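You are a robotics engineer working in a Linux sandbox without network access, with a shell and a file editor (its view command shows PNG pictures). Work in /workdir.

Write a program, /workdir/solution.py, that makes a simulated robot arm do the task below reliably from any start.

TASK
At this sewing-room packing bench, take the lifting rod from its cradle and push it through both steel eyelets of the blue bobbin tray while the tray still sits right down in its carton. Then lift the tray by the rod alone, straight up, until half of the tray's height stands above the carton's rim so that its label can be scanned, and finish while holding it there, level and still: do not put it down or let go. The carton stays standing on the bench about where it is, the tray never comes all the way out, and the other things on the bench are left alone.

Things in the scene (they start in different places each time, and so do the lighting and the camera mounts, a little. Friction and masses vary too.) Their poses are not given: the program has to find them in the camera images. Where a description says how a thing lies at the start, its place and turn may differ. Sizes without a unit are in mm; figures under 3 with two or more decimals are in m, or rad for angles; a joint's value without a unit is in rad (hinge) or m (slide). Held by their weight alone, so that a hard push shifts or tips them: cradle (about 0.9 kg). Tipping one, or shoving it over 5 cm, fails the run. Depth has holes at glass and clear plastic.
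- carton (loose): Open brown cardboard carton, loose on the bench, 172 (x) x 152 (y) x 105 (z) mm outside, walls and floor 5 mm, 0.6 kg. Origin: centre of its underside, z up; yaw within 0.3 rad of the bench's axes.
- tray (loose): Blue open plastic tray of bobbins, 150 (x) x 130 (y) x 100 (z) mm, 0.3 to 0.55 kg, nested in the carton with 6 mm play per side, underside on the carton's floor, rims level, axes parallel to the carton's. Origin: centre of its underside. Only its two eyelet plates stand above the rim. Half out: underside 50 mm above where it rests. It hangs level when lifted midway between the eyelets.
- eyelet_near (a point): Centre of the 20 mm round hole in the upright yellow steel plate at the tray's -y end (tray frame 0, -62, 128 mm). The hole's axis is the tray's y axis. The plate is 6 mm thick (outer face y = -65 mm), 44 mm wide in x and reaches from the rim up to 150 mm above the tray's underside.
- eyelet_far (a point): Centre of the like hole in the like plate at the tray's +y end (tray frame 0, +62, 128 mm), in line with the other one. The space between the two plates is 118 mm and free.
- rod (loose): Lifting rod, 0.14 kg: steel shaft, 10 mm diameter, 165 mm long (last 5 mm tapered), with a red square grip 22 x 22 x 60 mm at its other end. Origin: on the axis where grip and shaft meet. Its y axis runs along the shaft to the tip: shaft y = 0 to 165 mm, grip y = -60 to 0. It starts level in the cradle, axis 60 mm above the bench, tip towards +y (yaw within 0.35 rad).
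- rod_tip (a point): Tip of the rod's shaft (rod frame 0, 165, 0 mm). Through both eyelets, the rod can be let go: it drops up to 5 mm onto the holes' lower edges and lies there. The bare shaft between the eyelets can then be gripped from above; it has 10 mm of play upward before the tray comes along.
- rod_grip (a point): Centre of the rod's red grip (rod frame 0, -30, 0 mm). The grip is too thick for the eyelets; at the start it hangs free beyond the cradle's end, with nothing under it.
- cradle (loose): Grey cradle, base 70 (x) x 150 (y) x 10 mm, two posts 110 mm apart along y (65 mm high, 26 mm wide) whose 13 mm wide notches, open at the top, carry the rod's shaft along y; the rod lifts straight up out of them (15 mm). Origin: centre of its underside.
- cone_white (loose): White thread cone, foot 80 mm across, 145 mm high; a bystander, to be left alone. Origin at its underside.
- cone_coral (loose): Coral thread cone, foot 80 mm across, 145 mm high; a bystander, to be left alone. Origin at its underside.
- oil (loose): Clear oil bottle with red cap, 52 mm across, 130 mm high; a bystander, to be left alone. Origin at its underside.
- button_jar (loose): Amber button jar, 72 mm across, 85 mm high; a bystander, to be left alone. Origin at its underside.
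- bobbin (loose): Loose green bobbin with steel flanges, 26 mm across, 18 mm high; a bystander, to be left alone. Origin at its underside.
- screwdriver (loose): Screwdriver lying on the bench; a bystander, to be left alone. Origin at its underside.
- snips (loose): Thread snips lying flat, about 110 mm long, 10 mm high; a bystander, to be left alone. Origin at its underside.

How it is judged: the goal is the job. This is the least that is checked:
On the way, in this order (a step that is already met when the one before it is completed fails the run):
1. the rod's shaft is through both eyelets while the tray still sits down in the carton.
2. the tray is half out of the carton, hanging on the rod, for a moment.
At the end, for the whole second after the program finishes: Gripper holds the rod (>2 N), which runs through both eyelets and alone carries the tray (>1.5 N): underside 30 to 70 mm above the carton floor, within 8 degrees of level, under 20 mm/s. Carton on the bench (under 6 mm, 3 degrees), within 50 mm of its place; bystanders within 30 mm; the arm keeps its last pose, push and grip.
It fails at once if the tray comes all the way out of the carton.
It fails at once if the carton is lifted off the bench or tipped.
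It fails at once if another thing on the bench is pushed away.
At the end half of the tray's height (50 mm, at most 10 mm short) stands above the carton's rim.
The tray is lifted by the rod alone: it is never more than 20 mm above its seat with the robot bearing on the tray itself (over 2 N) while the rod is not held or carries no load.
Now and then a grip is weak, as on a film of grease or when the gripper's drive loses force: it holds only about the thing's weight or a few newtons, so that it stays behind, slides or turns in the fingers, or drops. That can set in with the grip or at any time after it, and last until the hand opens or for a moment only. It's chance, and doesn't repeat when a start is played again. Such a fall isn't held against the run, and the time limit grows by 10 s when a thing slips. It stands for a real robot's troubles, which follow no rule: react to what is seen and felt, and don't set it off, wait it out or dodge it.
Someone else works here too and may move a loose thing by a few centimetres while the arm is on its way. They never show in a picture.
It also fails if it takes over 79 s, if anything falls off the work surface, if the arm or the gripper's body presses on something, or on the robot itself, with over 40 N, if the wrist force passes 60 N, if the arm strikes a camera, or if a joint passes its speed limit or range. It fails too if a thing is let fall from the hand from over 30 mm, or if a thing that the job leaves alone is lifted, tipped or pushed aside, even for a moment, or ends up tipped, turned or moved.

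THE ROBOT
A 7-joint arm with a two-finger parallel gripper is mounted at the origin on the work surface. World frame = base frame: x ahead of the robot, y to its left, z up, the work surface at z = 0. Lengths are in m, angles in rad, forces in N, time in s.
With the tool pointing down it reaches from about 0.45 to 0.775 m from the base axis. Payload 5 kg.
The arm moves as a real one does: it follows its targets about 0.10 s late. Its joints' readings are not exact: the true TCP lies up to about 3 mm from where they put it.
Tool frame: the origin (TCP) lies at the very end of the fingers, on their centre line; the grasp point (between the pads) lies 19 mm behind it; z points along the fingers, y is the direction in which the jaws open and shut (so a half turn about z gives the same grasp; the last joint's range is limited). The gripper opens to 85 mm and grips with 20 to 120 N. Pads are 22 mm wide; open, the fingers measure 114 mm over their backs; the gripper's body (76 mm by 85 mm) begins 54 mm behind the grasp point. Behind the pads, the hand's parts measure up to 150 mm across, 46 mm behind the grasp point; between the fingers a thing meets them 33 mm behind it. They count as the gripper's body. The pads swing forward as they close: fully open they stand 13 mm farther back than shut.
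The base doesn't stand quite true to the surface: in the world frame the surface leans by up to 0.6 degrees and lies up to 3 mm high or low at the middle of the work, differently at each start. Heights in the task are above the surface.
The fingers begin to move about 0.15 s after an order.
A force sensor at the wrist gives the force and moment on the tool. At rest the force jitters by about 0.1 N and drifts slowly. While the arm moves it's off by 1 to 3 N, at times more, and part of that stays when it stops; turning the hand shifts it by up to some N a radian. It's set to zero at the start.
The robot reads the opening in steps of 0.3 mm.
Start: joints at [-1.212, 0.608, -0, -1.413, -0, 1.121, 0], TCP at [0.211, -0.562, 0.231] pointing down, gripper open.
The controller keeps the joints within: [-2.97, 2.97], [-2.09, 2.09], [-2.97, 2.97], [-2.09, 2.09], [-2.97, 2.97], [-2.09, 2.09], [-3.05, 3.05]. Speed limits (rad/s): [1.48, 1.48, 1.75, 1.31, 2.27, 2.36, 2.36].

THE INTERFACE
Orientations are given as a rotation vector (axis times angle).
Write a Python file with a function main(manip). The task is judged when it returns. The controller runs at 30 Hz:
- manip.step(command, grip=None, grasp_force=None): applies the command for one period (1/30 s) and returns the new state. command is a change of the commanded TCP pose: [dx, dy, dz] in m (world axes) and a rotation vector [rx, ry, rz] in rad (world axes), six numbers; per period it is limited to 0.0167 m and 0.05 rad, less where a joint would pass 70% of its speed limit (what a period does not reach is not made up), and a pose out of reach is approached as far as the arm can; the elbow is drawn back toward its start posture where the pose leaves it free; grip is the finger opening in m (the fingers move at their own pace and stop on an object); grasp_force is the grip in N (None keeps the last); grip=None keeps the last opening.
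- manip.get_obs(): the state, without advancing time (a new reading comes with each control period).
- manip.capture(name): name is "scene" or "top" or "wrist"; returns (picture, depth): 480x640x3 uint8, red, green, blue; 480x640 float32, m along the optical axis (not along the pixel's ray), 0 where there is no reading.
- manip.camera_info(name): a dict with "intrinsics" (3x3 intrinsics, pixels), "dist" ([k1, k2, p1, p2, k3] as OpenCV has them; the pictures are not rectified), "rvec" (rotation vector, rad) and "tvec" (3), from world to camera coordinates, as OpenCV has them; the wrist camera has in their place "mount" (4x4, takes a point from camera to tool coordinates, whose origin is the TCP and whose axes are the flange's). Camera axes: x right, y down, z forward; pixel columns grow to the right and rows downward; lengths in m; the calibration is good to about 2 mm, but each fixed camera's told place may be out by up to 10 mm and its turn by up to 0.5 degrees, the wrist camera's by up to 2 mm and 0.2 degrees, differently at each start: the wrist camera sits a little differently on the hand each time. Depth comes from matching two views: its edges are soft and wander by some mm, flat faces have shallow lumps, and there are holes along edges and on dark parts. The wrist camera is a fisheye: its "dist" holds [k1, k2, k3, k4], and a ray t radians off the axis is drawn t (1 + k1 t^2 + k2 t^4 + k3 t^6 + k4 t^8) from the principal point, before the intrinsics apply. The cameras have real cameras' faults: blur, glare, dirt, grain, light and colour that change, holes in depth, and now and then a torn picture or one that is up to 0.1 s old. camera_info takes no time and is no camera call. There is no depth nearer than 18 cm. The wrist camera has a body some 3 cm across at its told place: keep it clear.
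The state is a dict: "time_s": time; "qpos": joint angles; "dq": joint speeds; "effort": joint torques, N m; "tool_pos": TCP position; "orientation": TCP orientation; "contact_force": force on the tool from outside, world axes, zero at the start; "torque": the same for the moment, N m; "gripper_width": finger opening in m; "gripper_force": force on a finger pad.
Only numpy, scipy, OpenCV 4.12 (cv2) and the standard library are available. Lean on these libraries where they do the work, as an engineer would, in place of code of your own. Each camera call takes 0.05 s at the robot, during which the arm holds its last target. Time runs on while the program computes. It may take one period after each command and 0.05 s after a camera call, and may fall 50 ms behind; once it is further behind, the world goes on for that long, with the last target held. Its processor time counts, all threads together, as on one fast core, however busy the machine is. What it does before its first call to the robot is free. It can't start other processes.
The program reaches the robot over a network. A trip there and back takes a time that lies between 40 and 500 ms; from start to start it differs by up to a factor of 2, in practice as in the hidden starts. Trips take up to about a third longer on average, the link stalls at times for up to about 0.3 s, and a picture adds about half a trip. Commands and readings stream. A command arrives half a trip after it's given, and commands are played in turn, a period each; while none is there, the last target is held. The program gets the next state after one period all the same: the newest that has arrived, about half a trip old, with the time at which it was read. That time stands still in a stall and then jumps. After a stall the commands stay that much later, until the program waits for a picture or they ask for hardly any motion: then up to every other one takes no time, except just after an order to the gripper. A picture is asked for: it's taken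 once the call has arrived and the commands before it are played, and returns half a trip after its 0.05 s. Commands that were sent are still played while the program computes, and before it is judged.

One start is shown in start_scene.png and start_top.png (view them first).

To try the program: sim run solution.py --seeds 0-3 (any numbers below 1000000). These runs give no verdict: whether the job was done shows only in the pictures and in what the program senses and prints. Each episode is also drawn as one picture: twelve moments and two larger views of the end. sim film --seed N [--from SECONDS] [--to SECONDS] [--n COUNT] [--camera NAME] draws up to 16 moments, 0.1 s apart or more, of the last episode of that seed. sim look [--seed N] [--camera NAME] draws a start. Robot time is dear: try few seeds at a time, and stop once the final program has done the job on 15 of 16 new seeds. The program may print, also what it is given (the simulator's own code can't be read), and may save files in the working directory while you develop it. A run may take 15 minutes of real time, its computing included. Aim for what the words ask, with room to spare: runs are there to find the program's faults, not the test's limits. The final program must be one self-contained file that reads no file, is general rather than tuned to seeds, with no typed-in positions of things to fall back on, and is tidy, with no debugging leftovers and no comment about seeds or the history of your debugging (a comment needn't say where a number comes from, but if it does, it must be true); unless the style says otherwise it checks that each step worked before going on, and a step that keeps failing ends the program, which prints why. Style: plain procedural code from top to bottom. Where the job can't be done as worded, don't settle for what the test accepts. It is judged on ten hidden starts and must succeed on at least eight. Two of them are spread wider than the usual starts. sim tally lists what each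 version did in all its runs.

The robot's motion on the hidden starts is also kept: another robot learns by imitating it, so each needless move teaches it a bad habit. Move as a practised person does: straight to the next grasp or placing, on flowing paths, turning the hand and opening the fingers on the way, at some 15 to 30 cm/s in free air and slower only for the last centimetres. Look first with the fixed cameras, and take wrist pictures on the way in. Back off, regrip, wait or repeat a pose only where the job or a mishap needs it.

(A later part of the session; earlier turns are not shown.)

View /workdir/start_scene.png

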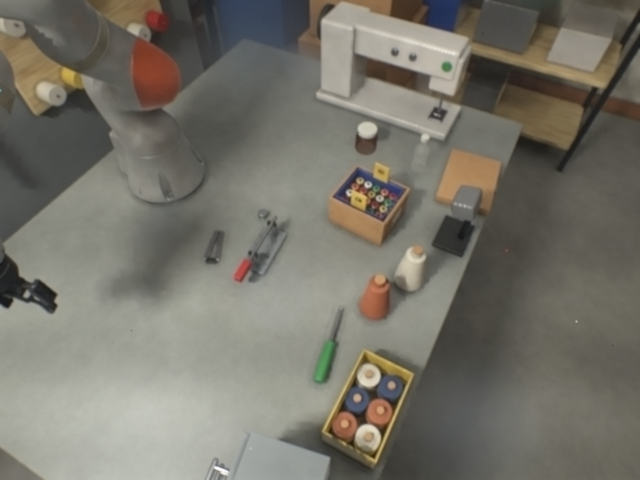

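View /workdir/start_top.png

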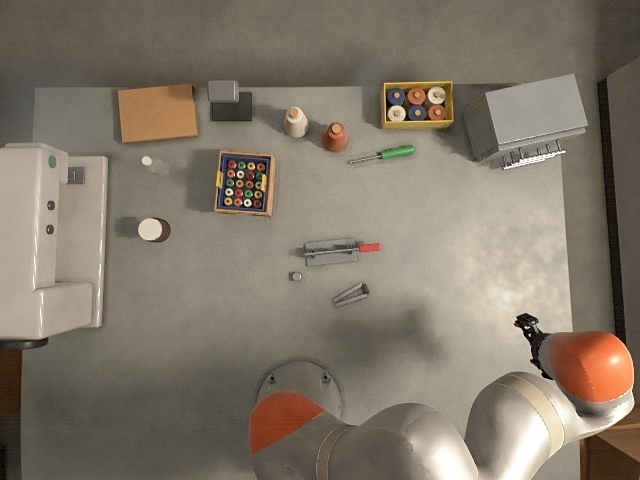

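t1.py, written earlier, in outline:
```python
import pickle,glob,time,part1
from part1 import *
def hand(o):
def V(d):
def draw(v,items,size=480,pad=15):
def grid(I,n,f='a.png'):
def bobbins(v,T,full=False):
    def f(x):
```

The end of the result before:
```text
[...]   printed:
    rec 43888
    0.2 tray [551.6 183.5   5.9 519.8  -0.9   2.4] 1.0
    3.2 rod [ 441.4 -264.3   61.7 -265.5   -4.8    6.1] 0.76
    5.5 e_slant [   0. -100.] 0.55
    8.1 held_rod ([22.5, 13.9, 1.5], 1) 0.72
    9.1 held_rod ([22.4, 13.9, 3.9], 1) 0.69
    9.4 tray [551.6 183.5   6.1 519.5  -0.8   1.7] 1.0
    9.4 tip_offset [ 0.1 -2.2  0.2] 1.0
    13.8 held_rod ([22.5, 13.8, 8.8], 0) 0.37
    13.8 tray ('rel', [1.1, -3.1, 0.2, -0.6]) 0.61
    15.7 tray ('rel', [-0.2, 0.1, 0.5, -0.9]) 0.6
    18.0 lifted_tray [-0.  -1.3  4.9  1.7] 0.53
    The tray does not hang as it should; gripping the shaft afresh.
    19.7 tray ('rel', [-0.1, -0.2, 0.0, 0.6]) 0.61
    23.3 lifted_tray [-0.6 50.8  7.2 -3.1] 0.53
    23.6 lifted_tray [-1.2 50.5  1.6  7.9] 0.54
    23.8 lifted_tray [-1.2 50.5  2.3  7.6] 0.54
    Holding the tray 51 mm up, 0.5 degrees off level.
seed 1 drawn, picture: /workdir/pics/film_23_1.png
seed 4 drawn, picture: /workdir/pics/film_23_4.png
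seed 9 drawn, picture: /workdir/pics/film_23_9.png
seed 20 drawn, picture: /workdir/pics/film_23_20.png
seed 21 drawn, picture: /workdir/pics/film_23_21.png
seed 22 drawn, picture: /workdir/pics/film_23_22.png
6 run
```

```bash
cd /workdir; cat > lg.py <<'E'
import sys
from t1 import *
D,L=pickle.load(open('d/r_%s.pkl'%sys.argv[1],'rb')); a,b,n=map(float,sys.argv[2:5]); print('--',sys.argv[1:])
for o in L[::int(n)]:
  if a<=o['time_s']<=b:
    R=hand(o)[:3,:3]; print('%.2f'%o['time_s'],o['tool_pos']*1e3,o['contact_force']@R,(o['torque']@R*100).round(),'%.1f %.0f'%(o['gripper_width']*1e3,o['gripper_force']),'' if o['grip'] is None else o['grip'])
E
cat > im.py <<'E'
import sys
from t1 import *
I=[]
for a in sys.argv[1:]:
  k,t0,t1=a.split(':'); D,L=pickle.load(open('d/r_%s.pkl'%k,'rb'))
  for i,d in enumerate(D):
    if float(t0)<=d['o']['time_s']<=float(t1):
      m=cv2.resize(d['im'][...,::-1],(480,360),interpolation=3); cv2.putText(m,'%s #%d %.1f'%(k,i,d['o']['time_s']),(5,20),0,.6,(0,255,255),2); I.append(m)
grid(I,4)
E
python3 lg.py 44924 15.3 18 2; python3 lg.py 55022 3.9 5.9 4;  python3 lg.py 55022 8 19 4; python3 lg.py 43888 16.5 18.5 3; python3 im.py 55022:3:27 44924:16:18 43888:17.5:18.5
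```

View /workdir/a.png

```bash
cd /workdir; python3 lg.py 88070 3 12 4; python3 lg.py 44924 4.6 6.2 3; python3 lg.py 43888 6.5 8.2 3
```

```text
-- ['44924', '15.3', '18', '2']
15.35 [656.8 150.2 142.5] [-3.3  2.9 -0.8] [ 1. -2. -7.] 46.0 0 
15.42 [656.5 150.6 135.8] [-3.5  2.5 -0.6] [-1. -3. -7.] 46.0 0 
15.47 [656.4 150.8 130.4] [-3.5  2.3 -0.5] [-1. -3. -8.] 46.0 0 
15.55 [656.3 150.7 123.6] [-3.2  2.5 -0.8] [-0. -2. -8.] 46.0 0 
15.61 [656.2 150.6 119.4] [-3.4  2.4 -0.7] [-1. -3. -8.] 46.0 0 
15.68 [656.2 150.7 116. ] [-3.1  2.4 -0.9] [-0. -5. -6.] 46.0 0 
15.74 [656.2 150.6 114.9] [-3.1  2.3 -0.5] [ 0. -4. -7.] 46.0 0 
15.80 [656.3 150.6 114.6] [-3.2  2.3 -0.2] [-1. -2. -8.] 46.0 0 
15.88 [656.3 150.6 114.5] [-3.   2.4 -0.1] [-3. -5. -6.] 45.4 0 
15.95 [656.3 150.6 114.5] [-3.1  2.4 -0.2] [-2. -3. -9.] 36.5 0 
16.01 [656.3 150.7 114.5] [-3.1  2.3 -0.2] [-1. -4. -8.] 27.8 0 
16.07 [656.3 150.6 114.5] [-3.   2.4 -0. ] [-2. -3. -7.] 17.6 0 
16.13 [656.3 150.6 114.5] [-8.1  2.6  2.7] [ 0. 28. -1.] 9.0 16 
16.21 [656.4 150.6 114.6] [-3.5  2.5  2.7] [  1.   5. -10.] 6.8 78 
16.28 [656.4 150.7 114.6] [-3.5  2.5  2.9] [ 1.  4. -8.] 6.8 78 
16.35 [656.3 150.7 114.6] [-3.5  2.5  2.8] [ 1.  5. -8.] 6.8 78 
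16.41 [656.3 150.6 114.6] [-3.5  2.5  2.4] [ 0.  4. -9.] 6.8 78 
16.48 [656.3 150.6 114.7] [-3.1  2.4 -1.2] [-2. -4. -7.] 9.0 20 
16.53 [656.3 150.7 115. ] [-3.1  2.3 -1.4] [-3. -4. -8.] 9.3 12 
16.62 [656.2 150.7 116.2] [-3.   2.4 -1.5] [-3. -4. -7.] 9.3 11 
17.01 [656.3 150.6 117.7] [-3.1  2.2 -0.8] [-5. -4. -8.] 6.8 78 
17.08 [656.3 150.6 117.7] [-3.2  2.2 -0.7] [-4. -3. -6.] 6.8 78 
17.09 [656.3 150.6 117.7] [-3.2  2.2 -0.7] [-5. -4. -9.] 6.8 78 
17.21 [656.3 150.6 117.6] [-3.3  2.3 -0.3] [-4. -5. -7.] 6.8 78 
17.28 [656.3 150.6 117.3] [-3.3  2.3  0.3] [-5. -2. -8.] 6.8 78 
17.35 [656.4 150.7 116.6] [-3.8  2.4  2.2] [-10.  -0.  -8.] 6.8 78 
17.41 [656.5 150.7 115.1] [-8.8  3.5 28.2] [  0. 109.  -8.] 6.8 82 
-- ['55022', '3.9', '5.9', '4']
3.97 [ 516.7 -239.    77.2] [ 4.3  1.6 -0.6] [  7. -15.   5.] 46.0 0 
3.97 [ 516.7 -239.    77.2] [ 4.3  1.6 -0.6] [  7. -15.   5.] 46.0 0 
4.28 [ 516.6 -239.1   57.8] [4.5 2.  1.4] [  6. -14.   6.] 46.0 0 
4.42 [ 516.5 -239.2   51.4] [ 4.1  2.  -0.5] [  6. -14.   6.] 46.0 0 
4.56 [ 516.4 -239.2   48.6] [ 4.2  2.2 -0.3] [  7. -14.   6.] 46.0 0 
4.68 [ 516.4 -239.2   48.4] [ 4.3  2.  -0.2] [  6. -15.   5.] 41.4 0 
4.83 [ 516.5 -239.2   48.5] [4.  2.1 3.7] [26. -4. 10.] 20.7 67 
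5.33 [ 516.5 -239.1   48.5] [4.4 2.4 0.5] [ 11. -19.   5.] 21.3 34 
5.44 [ 516.5 -239.2   48.5] [4.2 1.9 0.6] [  2. -15.   5.] 21.3 34 
5.59 [ 516.4 -239.2   48.4] [4.3 2.1 0.2] [  7. -13.   5.] 42.0 0 
5.71 [ 516.5 -239.2   48.6] [ 4.3  2.1 -0. ] [  7. -15.   6.] 46.0 0 
5.85 [ 516.4 -239.2   51.6] [ 4.   1.9 -1.2] [  6. -13.   7.] 57.8 0 
-- ['55022', '8', '19', '4']
8.01 [ 516.2 -237.7   53.4] [ 4.2  2.3 -0.8] [  7. -15.   5.] 46.0 0 
8.14 [ 516.2 -237.8   49.2] [ 4.3  1.9 -0.3] [  6. -14.   4.] 46.0 0 
8.27 [ 516.2 -237.8   48.8] [ 4.3  2.2 -0. ] [  6. -14.   6.] 45.4 0 
8.40 [ 516.3 -237.8   48.8] [4.3 2.1 0. ] [  8. -14.   6.] 26.6 0 
8.73 [ 516.3 -237.9   48.9] [3.7 2.2 2.9] [19. -4.  8.] 20.7 79 
8.88 [ 516.3 -237.8   48.9] [3.8 2.2 2.6] [20. -7.  7.] 20.7 79 
9.01 [ 516.2 -237.8   50.2] [ 4.2  1.9 -2.1] [ -3. -11.   6.] 20.7 79 
9.15 [ 516.2 -237.7   58.2] [ 4.4  2.  -1.9] [ -4. -12.   5.] 20.7 79 
9.28 [ 516.4 -237.6   74.4] [ 5.5  1.7 -1.6] [ -0. -15.   9.] 20.7 79 
9.42 [ 516.5 -237.4   93.8] [ 4.3  2.1 -1.8] [ -8. -13.   5.] 20.4 83 
10.24 [ 512.9 -234.6  111. ] [ 4.3  2.  -1.4] [ -3. -15.   4.] 20.4 83 
10.38 [ 512.9 -234.6  111. ] [ 4.3  2.  -1.4] [ -4. -13.   4.] 20.4 83 
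10.51 [ 514.1 -234.2  111. ] [ 3.2  1.7 -1.6] [-6. -8.  5.] 20.4 83 
10.65 [ 521.5 -232.1  111. ] [ 3.3  1.5 -1.5] [-5. -9.  6.] 20.4 83 
10.78 [ 532.9 -228.7  110.9] [ 4.   1.8 -1.7] [ -3. -12.   4.] 20.4 83 
10.92 [ 545.1 -225.1  110.9] [ 4.1  2.1 -1.6] [ -5. -14.   5.] 20.4 83 
11.05 [ 557.8 -221.4  110.8] [ 3.9  2.6 -1. ] [ -6. -14.   5.] 20.4 83 
11.18 [ 569.8 -217.8  110.8] [ 4.2  1.9 -1.2] [ -4. -15.   5.] 20.4 83 
11.30 [ 581.8 -214.3  110.8] [ 4.1  2.  -1.4] [ -4. -13.   6.] 20.4 83 
11.43 [ 594.4 -210.7  110.5] [ 4.6  2.5 -1.1] [ -1. -17.   6.] 20.4 83 
11.57 [ 603.5 -210.1  106.4] [ 5.2  2.8 -0.9] [  3. -21.   4.] 20.4 83 
11.71 [ 605.1 -214.6   96.5] [ 4.6  2.6 -1.2] [ -3. -15.   6.] 20.4 83 
11.84 [ 604.7 -220.6   84.7] [ 4.1  1.7 -1.2] [ -5. -14.   5.] 20.4 83 
11.98 [ 604.2 -226.7   72. ] [ 4.5  1.8 -0.9] [ -6. -15.   6.] 20.4 83 
12.12 [ 603.8 -230.9   59.4] [ 4.3  1.8 -1.4] [ -4. -13.   5.] 20.4 83 
12.24 [ 603.6 -233.9   47.3] [ 4.4  2.6 -1.5] [ -3. -15.   5.] 20.4 83 
12.38 [ 603.2 -236.8   34.9] [ 4.5  1.6 -1.2] [ -5. -13.   6.] 20.4 83 
12.52 [ 603.  -238.6   25.8] [4.1 1.1 2.4] [ 56. -12.   6.] 20.4 83 
12.64 [ 603.1 -239.    21.5] [4.2 1.3 6.3] [113. -14.   6.] 20.4 84 
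12.77 [ 603.1 -239.3   17.7] [4.7 1.7 5.2] [103. -24.  -3.] 20.4 84 
12.91 [ 603.1 -239.5   13.5] [5.  1.8 4.9] [105. -28.  -5.] 20.4 84 
13.05 [ 603.  -239.8    9.4] [4.3 2.4 4.4] [105. -24.  -5.] 20.4 84 
13.18 [ 603.  -239.9    6.8] [4.8 2.1 4.7] [109. -26.  -3.] 20.4 84 0.046
13.32 [ 603.  -240.     6.3] [4.5 2.2 6. ] [124. -20.  -1.] 20.4 84 
13.43 [ 603.  -240.     6.2] [4.5 2.3 0.1] [  6. -16.   5.] 22.9 0 
13.57 [ 602.8 -240.     6. ] [4.2 2.1 0.2] [  6. -13.   4.] 43.6 0 
13.72 [ 602.7 -240.     6.4] [ 4.1  2.1 -0.3] [  5. -14.   5.] 46.7 0 
13.84 [ 602.7 -240.    10.6] [ 4.5  2.  -1.1] [  7. -13.   5.] 58.1 0 
13.98 [ 602.7 -240.    26. ] [ 4.   2.6 -0.3] [  7. -13.   5.] 58.1 0 
14.12 [ 602.8 -240.    48.3] [ 4.8  2.7 -0.4] [  7. -16.   5.] 58.1 0 
14.25 [ 602.9 -240.    72.3] [ 4.4  1.7 -0.3] [  6. -13.   5.] 58.1 0 
14.38 [ 602.9 -240.    96.3] [4.1 1.9 0.3] [  7. -13.   6.] 58.1 0 
14.52 [ 603.  -240.9  119.3] [4.3 1.9 1.3] [  8. -14.   5.] 58.1 0 
14.63 [ 603.3 -243.8  134.4] [4.1 2.3 1.7] [  8. -14.   7.] 58.1 0 
14.78 [ 603.6 -248.1  142.3] [4.3 1.5 0.5] [  3. -14.   5.] 58.1 0 
15.12 [ 603.6 -249.3  143.1] [4.2 2.  0. ] [  5. -14.   5.] 58.1 0 
15.26 [ 603.6 -249.2  142.9] [4.3 1.8 0.6] [  6. -14.   5.] 58.1 0 
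15.39 [ 603.7 -248.7  137.8] [4.7 1.5 0.9] [  6. -14.   4.] 46.7 0 
15.53 [ 603.8 -246.4  121.5] [4.1 1.1 1.5] [  6. -15.   5.] 46.0 0 
15.65 [ 603.7 -242.9   98. ] [4.1 2.3 0.2] [ 14. -13.   5.] 46.0 0 
15.79 [ 603.8 -238.9   70.4] [ 3.8  2.5 -0.2] [ 20. -12.   4.] 46.0 0 
15.93 [ 603.7 -236.8   48.4] [ 4.3  2.8 -0.6] [ 24. -13.   5.] 46.0 0 
15.98 [ 603.7 -236.8   41. ] [ 3.9  2.6 -0.6] [ 24. -13.   6.] 46.0 0 
16.18 [ 603.2 -239.    23.5] [3.5 2.4 1.2] [ 22. -12.   4.] 46.0 0 
16.32 [ 603.3 -240.3   14.5] [ 4.1  2.1 -0.5] [ 22. -14.   5.] 46.0 0 0.0
16.46 [ 603.1 -240.9    9. ] [ 4.   2.2 -0.3] [ 22. -12.   6.] 46.0 0 
16.57 [ 603.2 -241.     8.5] [4.2 2.2 0.3] [ 23. -14.   6.] 46.0 0 
16.72 [ 603.2 -241.     8.5] [4.1 2.4 0.3] [ 22. -13.   6.] 26.6 0 
17.07 [ 603.4 -241.1    8.7] [3.6 1.9 6.6] [20. -1.  8.] 20.1 80 
17.23 [ 603.4 -241.1    8.7] [3.6 1.9 6.5] [19. -0.  6.] 20.1 80 
17.35 [ 603.2 -241.     8.5] [4.  2.4 0.5] [ 21. -13.   6.] 35.8 0 
17.48 [ 603.2 -241.     8.5] [4.1 2.3 0.3] [ 20. -12.   6.] 46.0 0 
17.62 [ 603.1 -241.    10.6] [ 4.1  2.2 -0.6] [ 21. -13.   5.] 56.5 0 
17.76 [ 603.  -241.    20.7] [ 4.8  2.5 -0.8] [ 21. -14.   5.] 58.1 0 
17.89 [ 603.1 -241.    40.6] [ 3.8  3.1 -0.2] [ 21. -13.   5.] 58.1 0 
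18.02 [ 603.3 -241.1   61.6] [4.3 2.7 0. ] [ 22. -13.   5.] 58.1 0 
18.15 [ 603.3 -241.1   85.3] [4.4 2.3 0.5] [ 23. -13.   5.] 58.1 0 
18.28 [ 603.3 -241.1  109.1] [ 3.8  2.8 -0.4] [ 24. -10.   5.] 58.1 0 
18.43 [ 603.5 -242.5  130.6] [3.8 3.  1.8] [ 23. -13.   5.] 58.1 0 
18.56 [ 603.4 -246.2  141. ] [3.5 1.8 1.3] [ 12. -12.   4.] 58.1 0 
18.69 [ 603.2 -249.   143.3] [3.8 1.3 0.4] [  4. -12.   6.] 58.1 0 
-- ['43888', '16.5', '18.5', '3']
16.53 [554.6 184.1 134.6] [ 2.4  0.9 -0.3] [ 1. -6. -8.] 46.0 0 
16.64 [554.5 184.1 124.8] [ 2.2  0.6 -0.3] [ 2. -6. -6.] 46.0 0 
16.73 [554.3 184.1 118. ] [ 2.1  1.  -0.3] [ 2. -6. -7.] 46.0 0 
16.83 [554.3 184.1 114.3] [ 2.3  0.7 -0.5] [ 1. -6. -7.] 46.0 0 
16.94 [554.3 184.1 113.5] [ 2.2  0.6 -0. ] [ 2. -7. -7.] 46.0 0 
17.03 [554.4 184.  113.5] [2.2 0.6 0. ] [ 0. -7. -6.] 41.4 0 
17.12 [554.4 184.1 113.5] [2.2 0.6 0. ] [ 1. -5. -9.] 29.0 0 
17.23 [554.4 184.1 113.5] [2.1 0.6 0.1] [ 1. -5. -8.] 11.4 0 
17.34 [554.4 184.1 113.6] [1.7 0.7 3.6] [ 4.  3. -8.] 6.8 78 
17.44 [554.4 184.1 113.6] [1.7 0.7 3.5] [ 5.  4. -7.] 6.8 78 
17.52 [554.5 184.1 113.6] [ 2.4  0.6 -0. ] [  1. -10.  -6.] 9.0 25 
17.63 [554.4 184.1 113.7] [ 2.3  0.4 -0.4] [ 2. -7. -6.] 9.9 3 
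18.17 [554.4 184.1 115.8] [2.3 0.3 0.7] [ -5. -10.  -7.] 6.8 78 0.046
18.27 [554.4 184.1 115.9] [2.4 0.3 0.7] [ -4. -10.  -7.] 6.8 78 
18.38 [554.4 184.1 115.9] [2.4 0.3 0.7] [ -3. -10.  -6.] 6.8 78 
18.47 [554.4 184.1 115.8] [2.4 0.4 0.8] [ -1. -10.  -7.] 6.8 78
```

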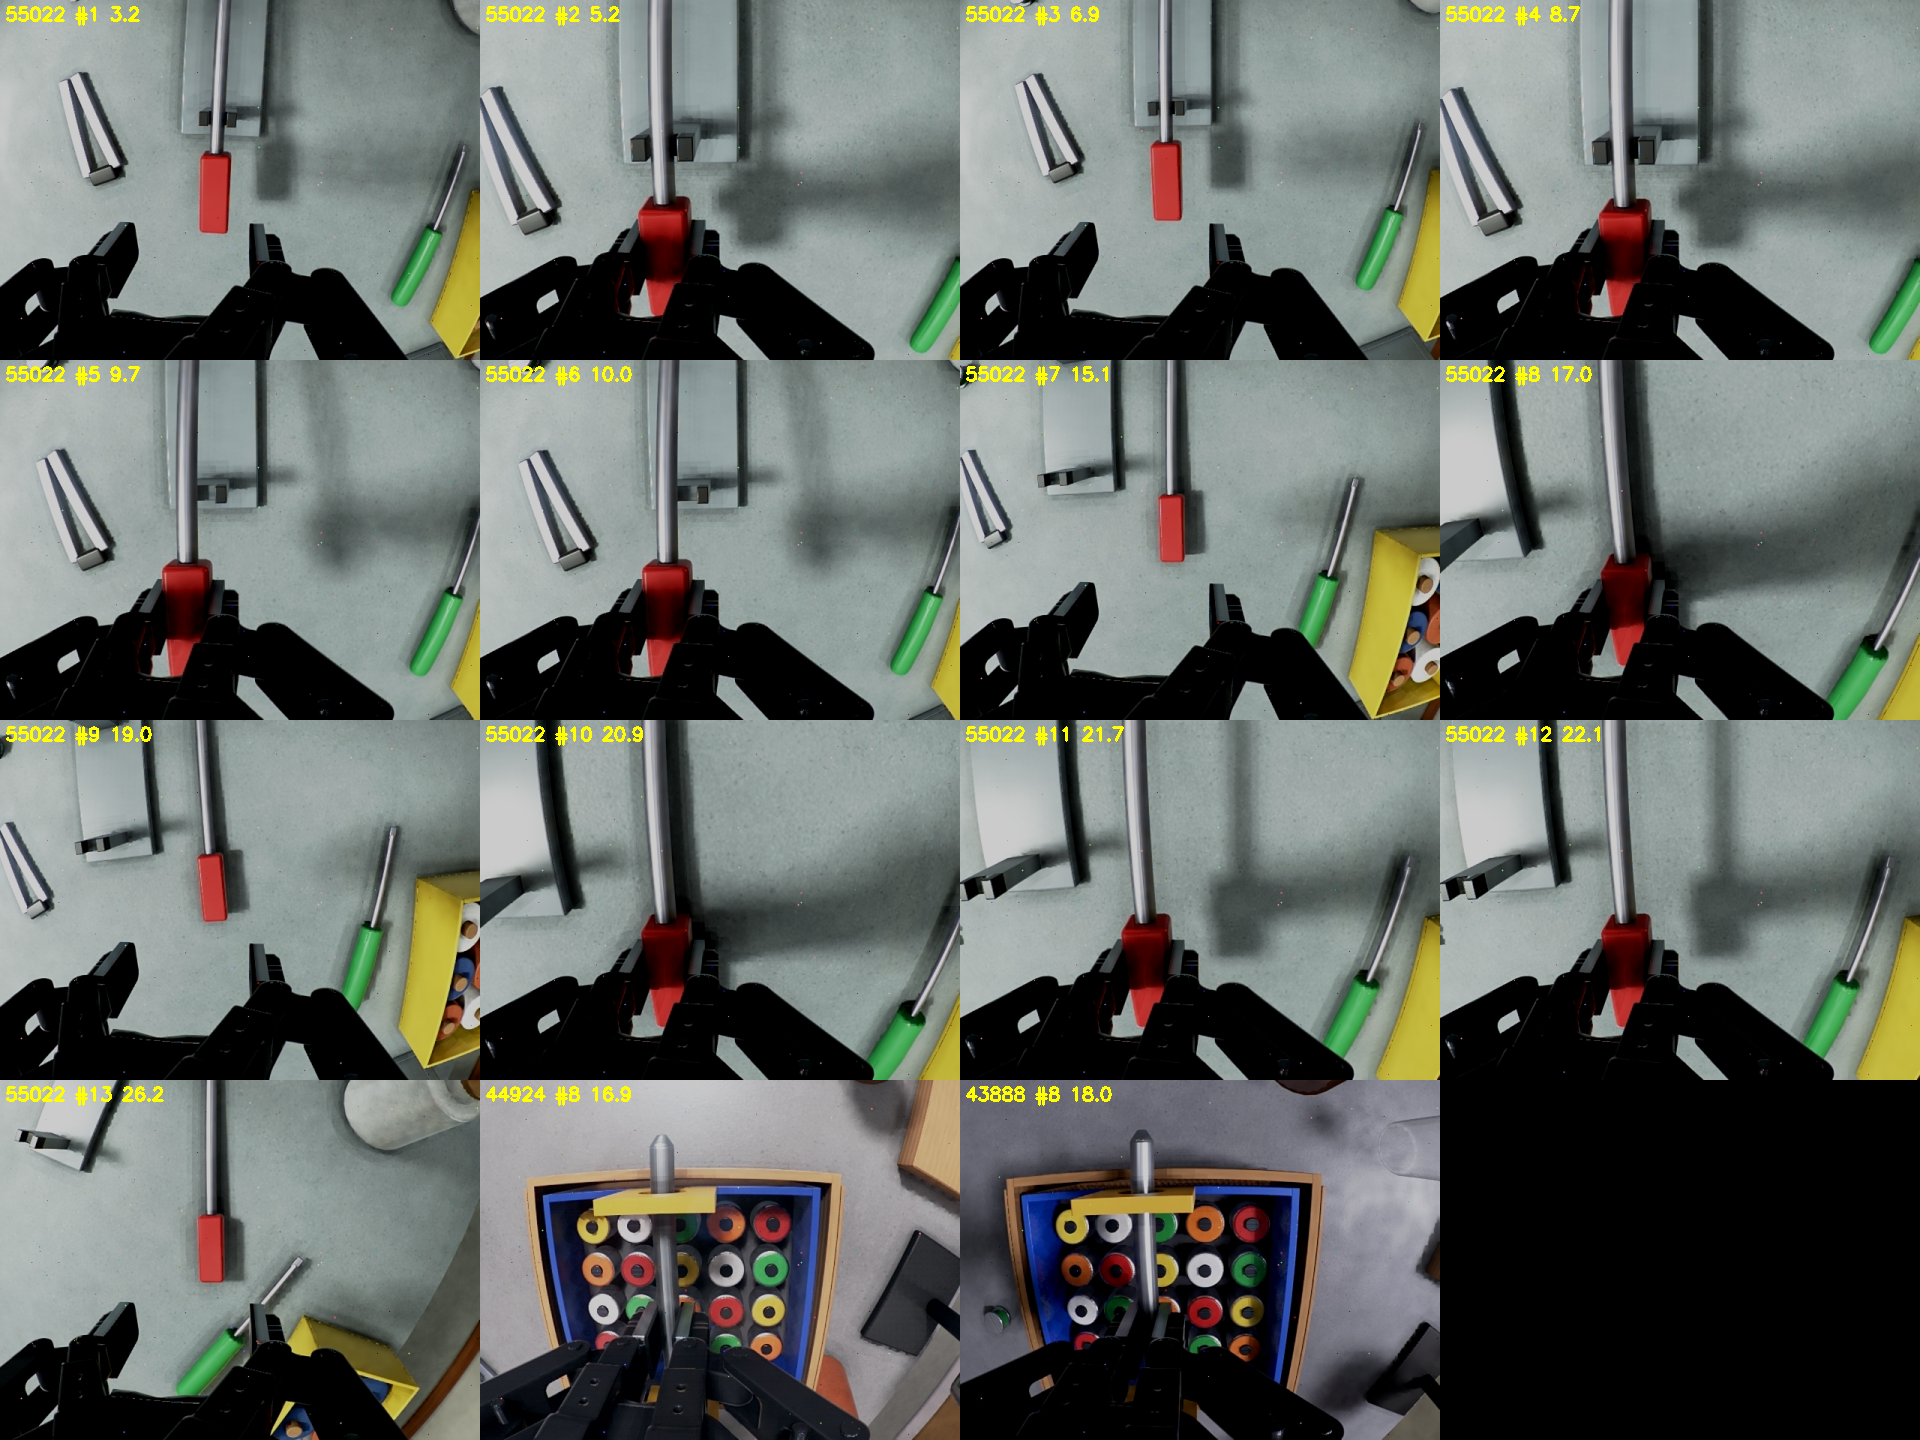

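```text
-- ['88070', '3', '12', '4']
3.41 [ 546.5 -443.9  151.3] [ 0.2 -7.1  0.2] [ -8.  -0. -13.] 58.1 0 0.046
3.54 [ 546.5 -443.9  151.2] [ 0.2 -7.1  0.2] [ -9.  -0. -14.] 58.1 0 
3.67 [ 546.6 -443.5  149.9] [ 0.3 -7.5  1.3] [ -9.   0. -14.] 54.4 0 
3.82 [ 547.  -439.9  137.4] [ 0.7 -8.3  1.8] [-11.  -1. -14.] 46.0 0 
3.94 [ 547.5 -433.5  115.9] [ 1.7 -7.3 -0. ] [ -5.  -2. -15.] 46.0 0 
4.08 [ 547.9 -427.6   92.4] [ 1.2 -5.9 -0.9] [ -2.   1. -13.] 46.0 0 
4.22 [ 548.  -426.3   77.2] [ 1.5 -6.9  0. ] [ -5.   0. -12.] 46.0 0 
4.34 [ 548.  -426.4   65. ] [ 1.1 -6.7 -0.6] [ -7.  -1. -12.] 46.0 0 
4.48 [ 547.9 -426.4   54.3] [ 0.9 -6.5 -0.7] [ -7.  -1. -13.] 46.0 0 0.0
4.62 [ 547.9 -426.4   51.2] [ 1.  -6.7 -0.3] [ -8.   0. -14.] 46.0 0 
4.75 [ 548.  -426.4   51.1] [ 1.  -7.  -0.1] [ -7.  -1. -12.] 43.6 0 
4.88 [ 548.  -426.5   51.1] [ 1. -7. -0.] [ -6.  -2. -14.] 25.3 0 
5.24 [ 548.1 -426.4   51.2] [ 0.5 -6.4  2.7] [ 16.   7. -10.] 20.4 81 
5.38 [ 548.  -426.5   51.2] [ 0.7 -6.8  2. ] [  7.   3. -13.] 20.4 81 
5.52 [ 547.9 -426.4   53.3] [ 0.8 -7.  -1.8] [-17.  -1. -13.] 20.4 80 
5.63 [ 547.8 -426.3   60.4] [ 0.9 -6.8 -2.3] [-16.  -0. -13.] 20.4 80 
5.78 [ 547.9 -426.1   79. ] [ 0.7 -6.9 -1. ] [-17.  -1. -14.] 20.4 80 
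5.92 [ 547.6 -425.6   98.5] [ 1.7 -7.6 -1.2] [-19.  -4. -12.] 20.4 80 
6.04 [ 543.8 -420.7  113.8] [ 2.2 -8.3 -0.7] [-24. -10. -14.] 20.4 80 
6.18 [ 529.8 -403.8  122.4] [ 2.  -7.8  0. ] [-21.  -6. -15.] 20.4 80 
6.31 [ 511.5 -381.8  124.2] [ 1.  -6.7 -0.7] [-18.  -2. -14.] 20.4 80 
6.44 [ 490.  -356.1  124.5] [ 0.8 -7.3 -1.4] [-18.  -2. -16.] 20.4 80 
6.58 [ 467.9 -329.5  124.7] [ 0.7 -7.6 -2.4] [-17.  -1. -14.] 20.4 80 
6.93 [ 441.6 -298.3  125. ] [ 0.8 -6.9 -1.5] [-17.   1. -14.] 20.4 80 
7.06 [ 441.6 -298.2  125. ] [ 1.1 -7.  -1.3] [-16.  -0. -14.] 20.4 80 
7.21 [ 440.2 -296.6  124.9] [ 2.1 -7.5 -1.3] [-20.  -6. -13.] 20.4 80 
7.33 [ 433.6 -288.8  125. ] [ 2.3 -7.9 -1.9] [-25. -10. -14.] 20.4 80 
7.47 [ 417.8 -269.6  125.2] [ 1.2 -6.7 -1.1] [-17.  -1. -12.] 20.4 80 
7.60 [ 401.4 -250.   125.4] [-0.1 -5.8 -1.8] [ -8.  10. -14.] 20.4 80 
7.73 [ 393.6 -240.7  125.5] [-0.2 -6.  -1.3] [ -9.   4. -13.] 20.4 80 
8.41 [ 392.2 -239.1  125.5] [ 1.  -6.9 -1.4] [-16.   0. -14.] 20.4 80 
8.54 [ 392.2 -239.   125.5] [ 1.  -7.1 -1.5] [-17.   1. -12.] 20.4 80 
8.66 [ 392.5 -237.   125.2] [ 0.9 -7.6 -1.5] [-22.  -0. -14.] 20.4 80 
8.80 [ 393.9 -227.9  124.3] [ 0.3 -7.3 -1.6] [-19.   0. -13.] 20.4 80 
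8.93 [ 395.9 -215.3  122.9] [ 0.4 -6.5 -1.5] [-15.  -1. -13.] 20.4 80 
9.07 [ 397.7 -203.5  121.9] [ 0.9 -6.2 -1.7] [-13.   0. -14.] 20.4 80 
9.20 [ 398.9 -195.9  121.7] [ 1.1 -6.4 -1.2] [-13.  -1. -13.] 20.4 80 
9.33 [ 399.6 -190.4  121.6] [ 0.7 -6.8 -1.3] [-17.  -1. -13.] 20.4 80 
9.47 [ 400.3 -186.   121.6] [ 1.  -7.  -1.3] [-17.  -2. -14.] 20.4 80 
9.60 [ 400.9 -182.3  121.6] [ 0.9 -7.  -1.4] [-16.  -0. -14.] 20.4 80 
9.74 [ 401.5 -178.1  121.5] [ 0.8 -7.  -1.2] [-17.  -2. -14.] 20.4 80 
9.87 [ 402.1 -174.4  121.5] [ 1.  -7.1 -1.5] [-17.   0. -13.] 20.4 80 
10.01 [ 402.7 -170.1  121.4] [ 0.9 -7.2 -1.4] [-17.  -0. -13.] 20.4 80 
10.13 [ 403.5 -165.2  121.4] [ 0.8 -7.6 -1.6] [-21.  -1. -14.] 20.4 80 
10.28 [ 405.  -154.7  121.3] [ 1.  -7.4 -1.3] [-21.   0. -14.] 20.4 80 
10.41 [ 407.  -141.8  121.2] [ 0.7 -7.6 -0.9] [-17.  -2. -13.] 20.4 80 
10.79 [ 409.7 -123.9  121. ] [ 0.9 -6.9 -1.4] [-17.  -0. -14.] 20.4 80 
10.93 [ 409.7 -123.9  121. ] [ 0.8 -7.  -1.3] [-17.   1. -15.] 20.4 80 
11.04 [ 409.7 -123.5  121. ] [ 0.7 -7.5 -1.5] [-21.  -1. -13.] 20.4 80 
11.20 [ 410.7 -117.   121. ] [ 0.8 -7.6 -0.8] [-22.  -1. -13.] 20.4 80 
11.31 [ 412.1 -107.5  120.8] [ 0.7 -7.4 -1. ] [-17.  -1. -13.] 20.4 80 
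11.47 [414.5 -92.2 120.7] [ 1.3 -7.  -1.3] [-16.  -1. -15.] 20.4 80 
11.90 [416.7 -77.3 120.6] [ 0.9 -6.9 -1.3] [-19.  -0. -15.] 20.4 80 
-- ['44924', '4.6', '6.2', '3']
4.71 [ 379.7 -258.2   49.4] [-4.   1.   3.8] [14.  5. -4.] 20.4 81 
4.81 [ 379.7 -258.2   49.4] [-4.   1.   3.5] [13.  6. -4.] 20.4 80 
4.92 [ 379.6 -258.2   50.2] [-3.7  1.  -2.2] [-13.  -3.  -8.] 20.4 80 
5.01 [ 379.6 -258.1   53.2] [-3.5  0.7 -2.9] [-10.  -2.  -6.] 20.4 80 
5.12 [ 379.7 -258.1   63.1] [-3.5  0.8 -2.4] [-11.  -4.  -6.] 20.4 80 
5.22 [ 379.8 -258.1   76.1] [-3.1  1.  -2.1] [-11.  -3.  -7.] 20.4 80 
5.32 [ 380.1 -258.1   89.5] [-3.2  0.5 -2. ] [-12.  -3.  -6.] 20.4 80 
5.42 [ 382.  -257.4  103.7] [-3.9  0.2 -1.1] [-15.   3.  -7.] 20.4 80 
5.53 [ 390.1 -254.5  116.2] [-5.3 -0.6  0.2] [-17.   6.  -6.] 20.4 80 
5.62 [ 403.3 -249.6  123.2] [-4.6 -0.5 -1.1] [-16.   5.  -6.] 20.4 80 
5.72 [ 425.5 -241.4  128.7] [-3.  -0.6 -1.4] [-9.  0. -6.] 20.4 80 
5.83 [ 449.2 -232.5  132.9] [-3.1  0.9 -1.6] [-4. -4. -6.] 20.4 80 
6.12 [ 472.8 -223.3  136.7] [-3.5  1.3 -1.4] [-1. -3. -7.] 20.4 80 
-- ['43888', '6.5', '8.2', '3']
6.58 [ 438.3 -283.6  104.2] [ 0.8 -0.1 -0.5] [-16.  -0.  -9.] 20.4 80 
6.67 [ 445.9 -277.6  114.3] [ 0.7 -1.1  0.5] [-18.   2.  -7.] 20.4 80 
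6.79 [ 463.  -263.8  120.7] [ 0.6 -0.6 -0.6] [-13.  -1.  -6.] 20.4 80 
6.90 [ 483.6 -247.   123.4] [ 1.8  0.8 -1.8] [-6. -4. -7.] 20.4 80 
6.98 [ 500.3 -233.4  124.9] [ 2.8  1.1 -1.3] [-5. -5. -8.] 20.4 80 
7.09 [ 522.1 -215.7  126.8] [ 2.8  0.7 -1.4] [-4. -6. -8.] 20.4 80 
7.19 [ 542.3 -199.4  128.6] [ 2.3  1.1 -0.8] [-2. -6. -7.] 20.4 80 
7.25 [ 554.  -189.8  129.6] [ 2.2  0.9 -1.5] [-2. -4. -7.] 20.4 80 
7.25 [ 554.  -189.8  129.6] [ 2.2  0.9 -1.5] [-2. -4. -7.] 20.4 80 
7.49 [ 602.7 -150.3  134. ] [ 2.2  0.7 -0.8] [-0. -6. -7.] 20.4 80 
7.59 [ 622.8 -134.   135.7] [ 2.   0.9 -1.1] [ 2. -5. -6.] 20.4 80 
8.16 [679.1 -88.  140.7] [ 2.1  0.6 -1.2] [ 3. -5. -7.] 20.4 80
```

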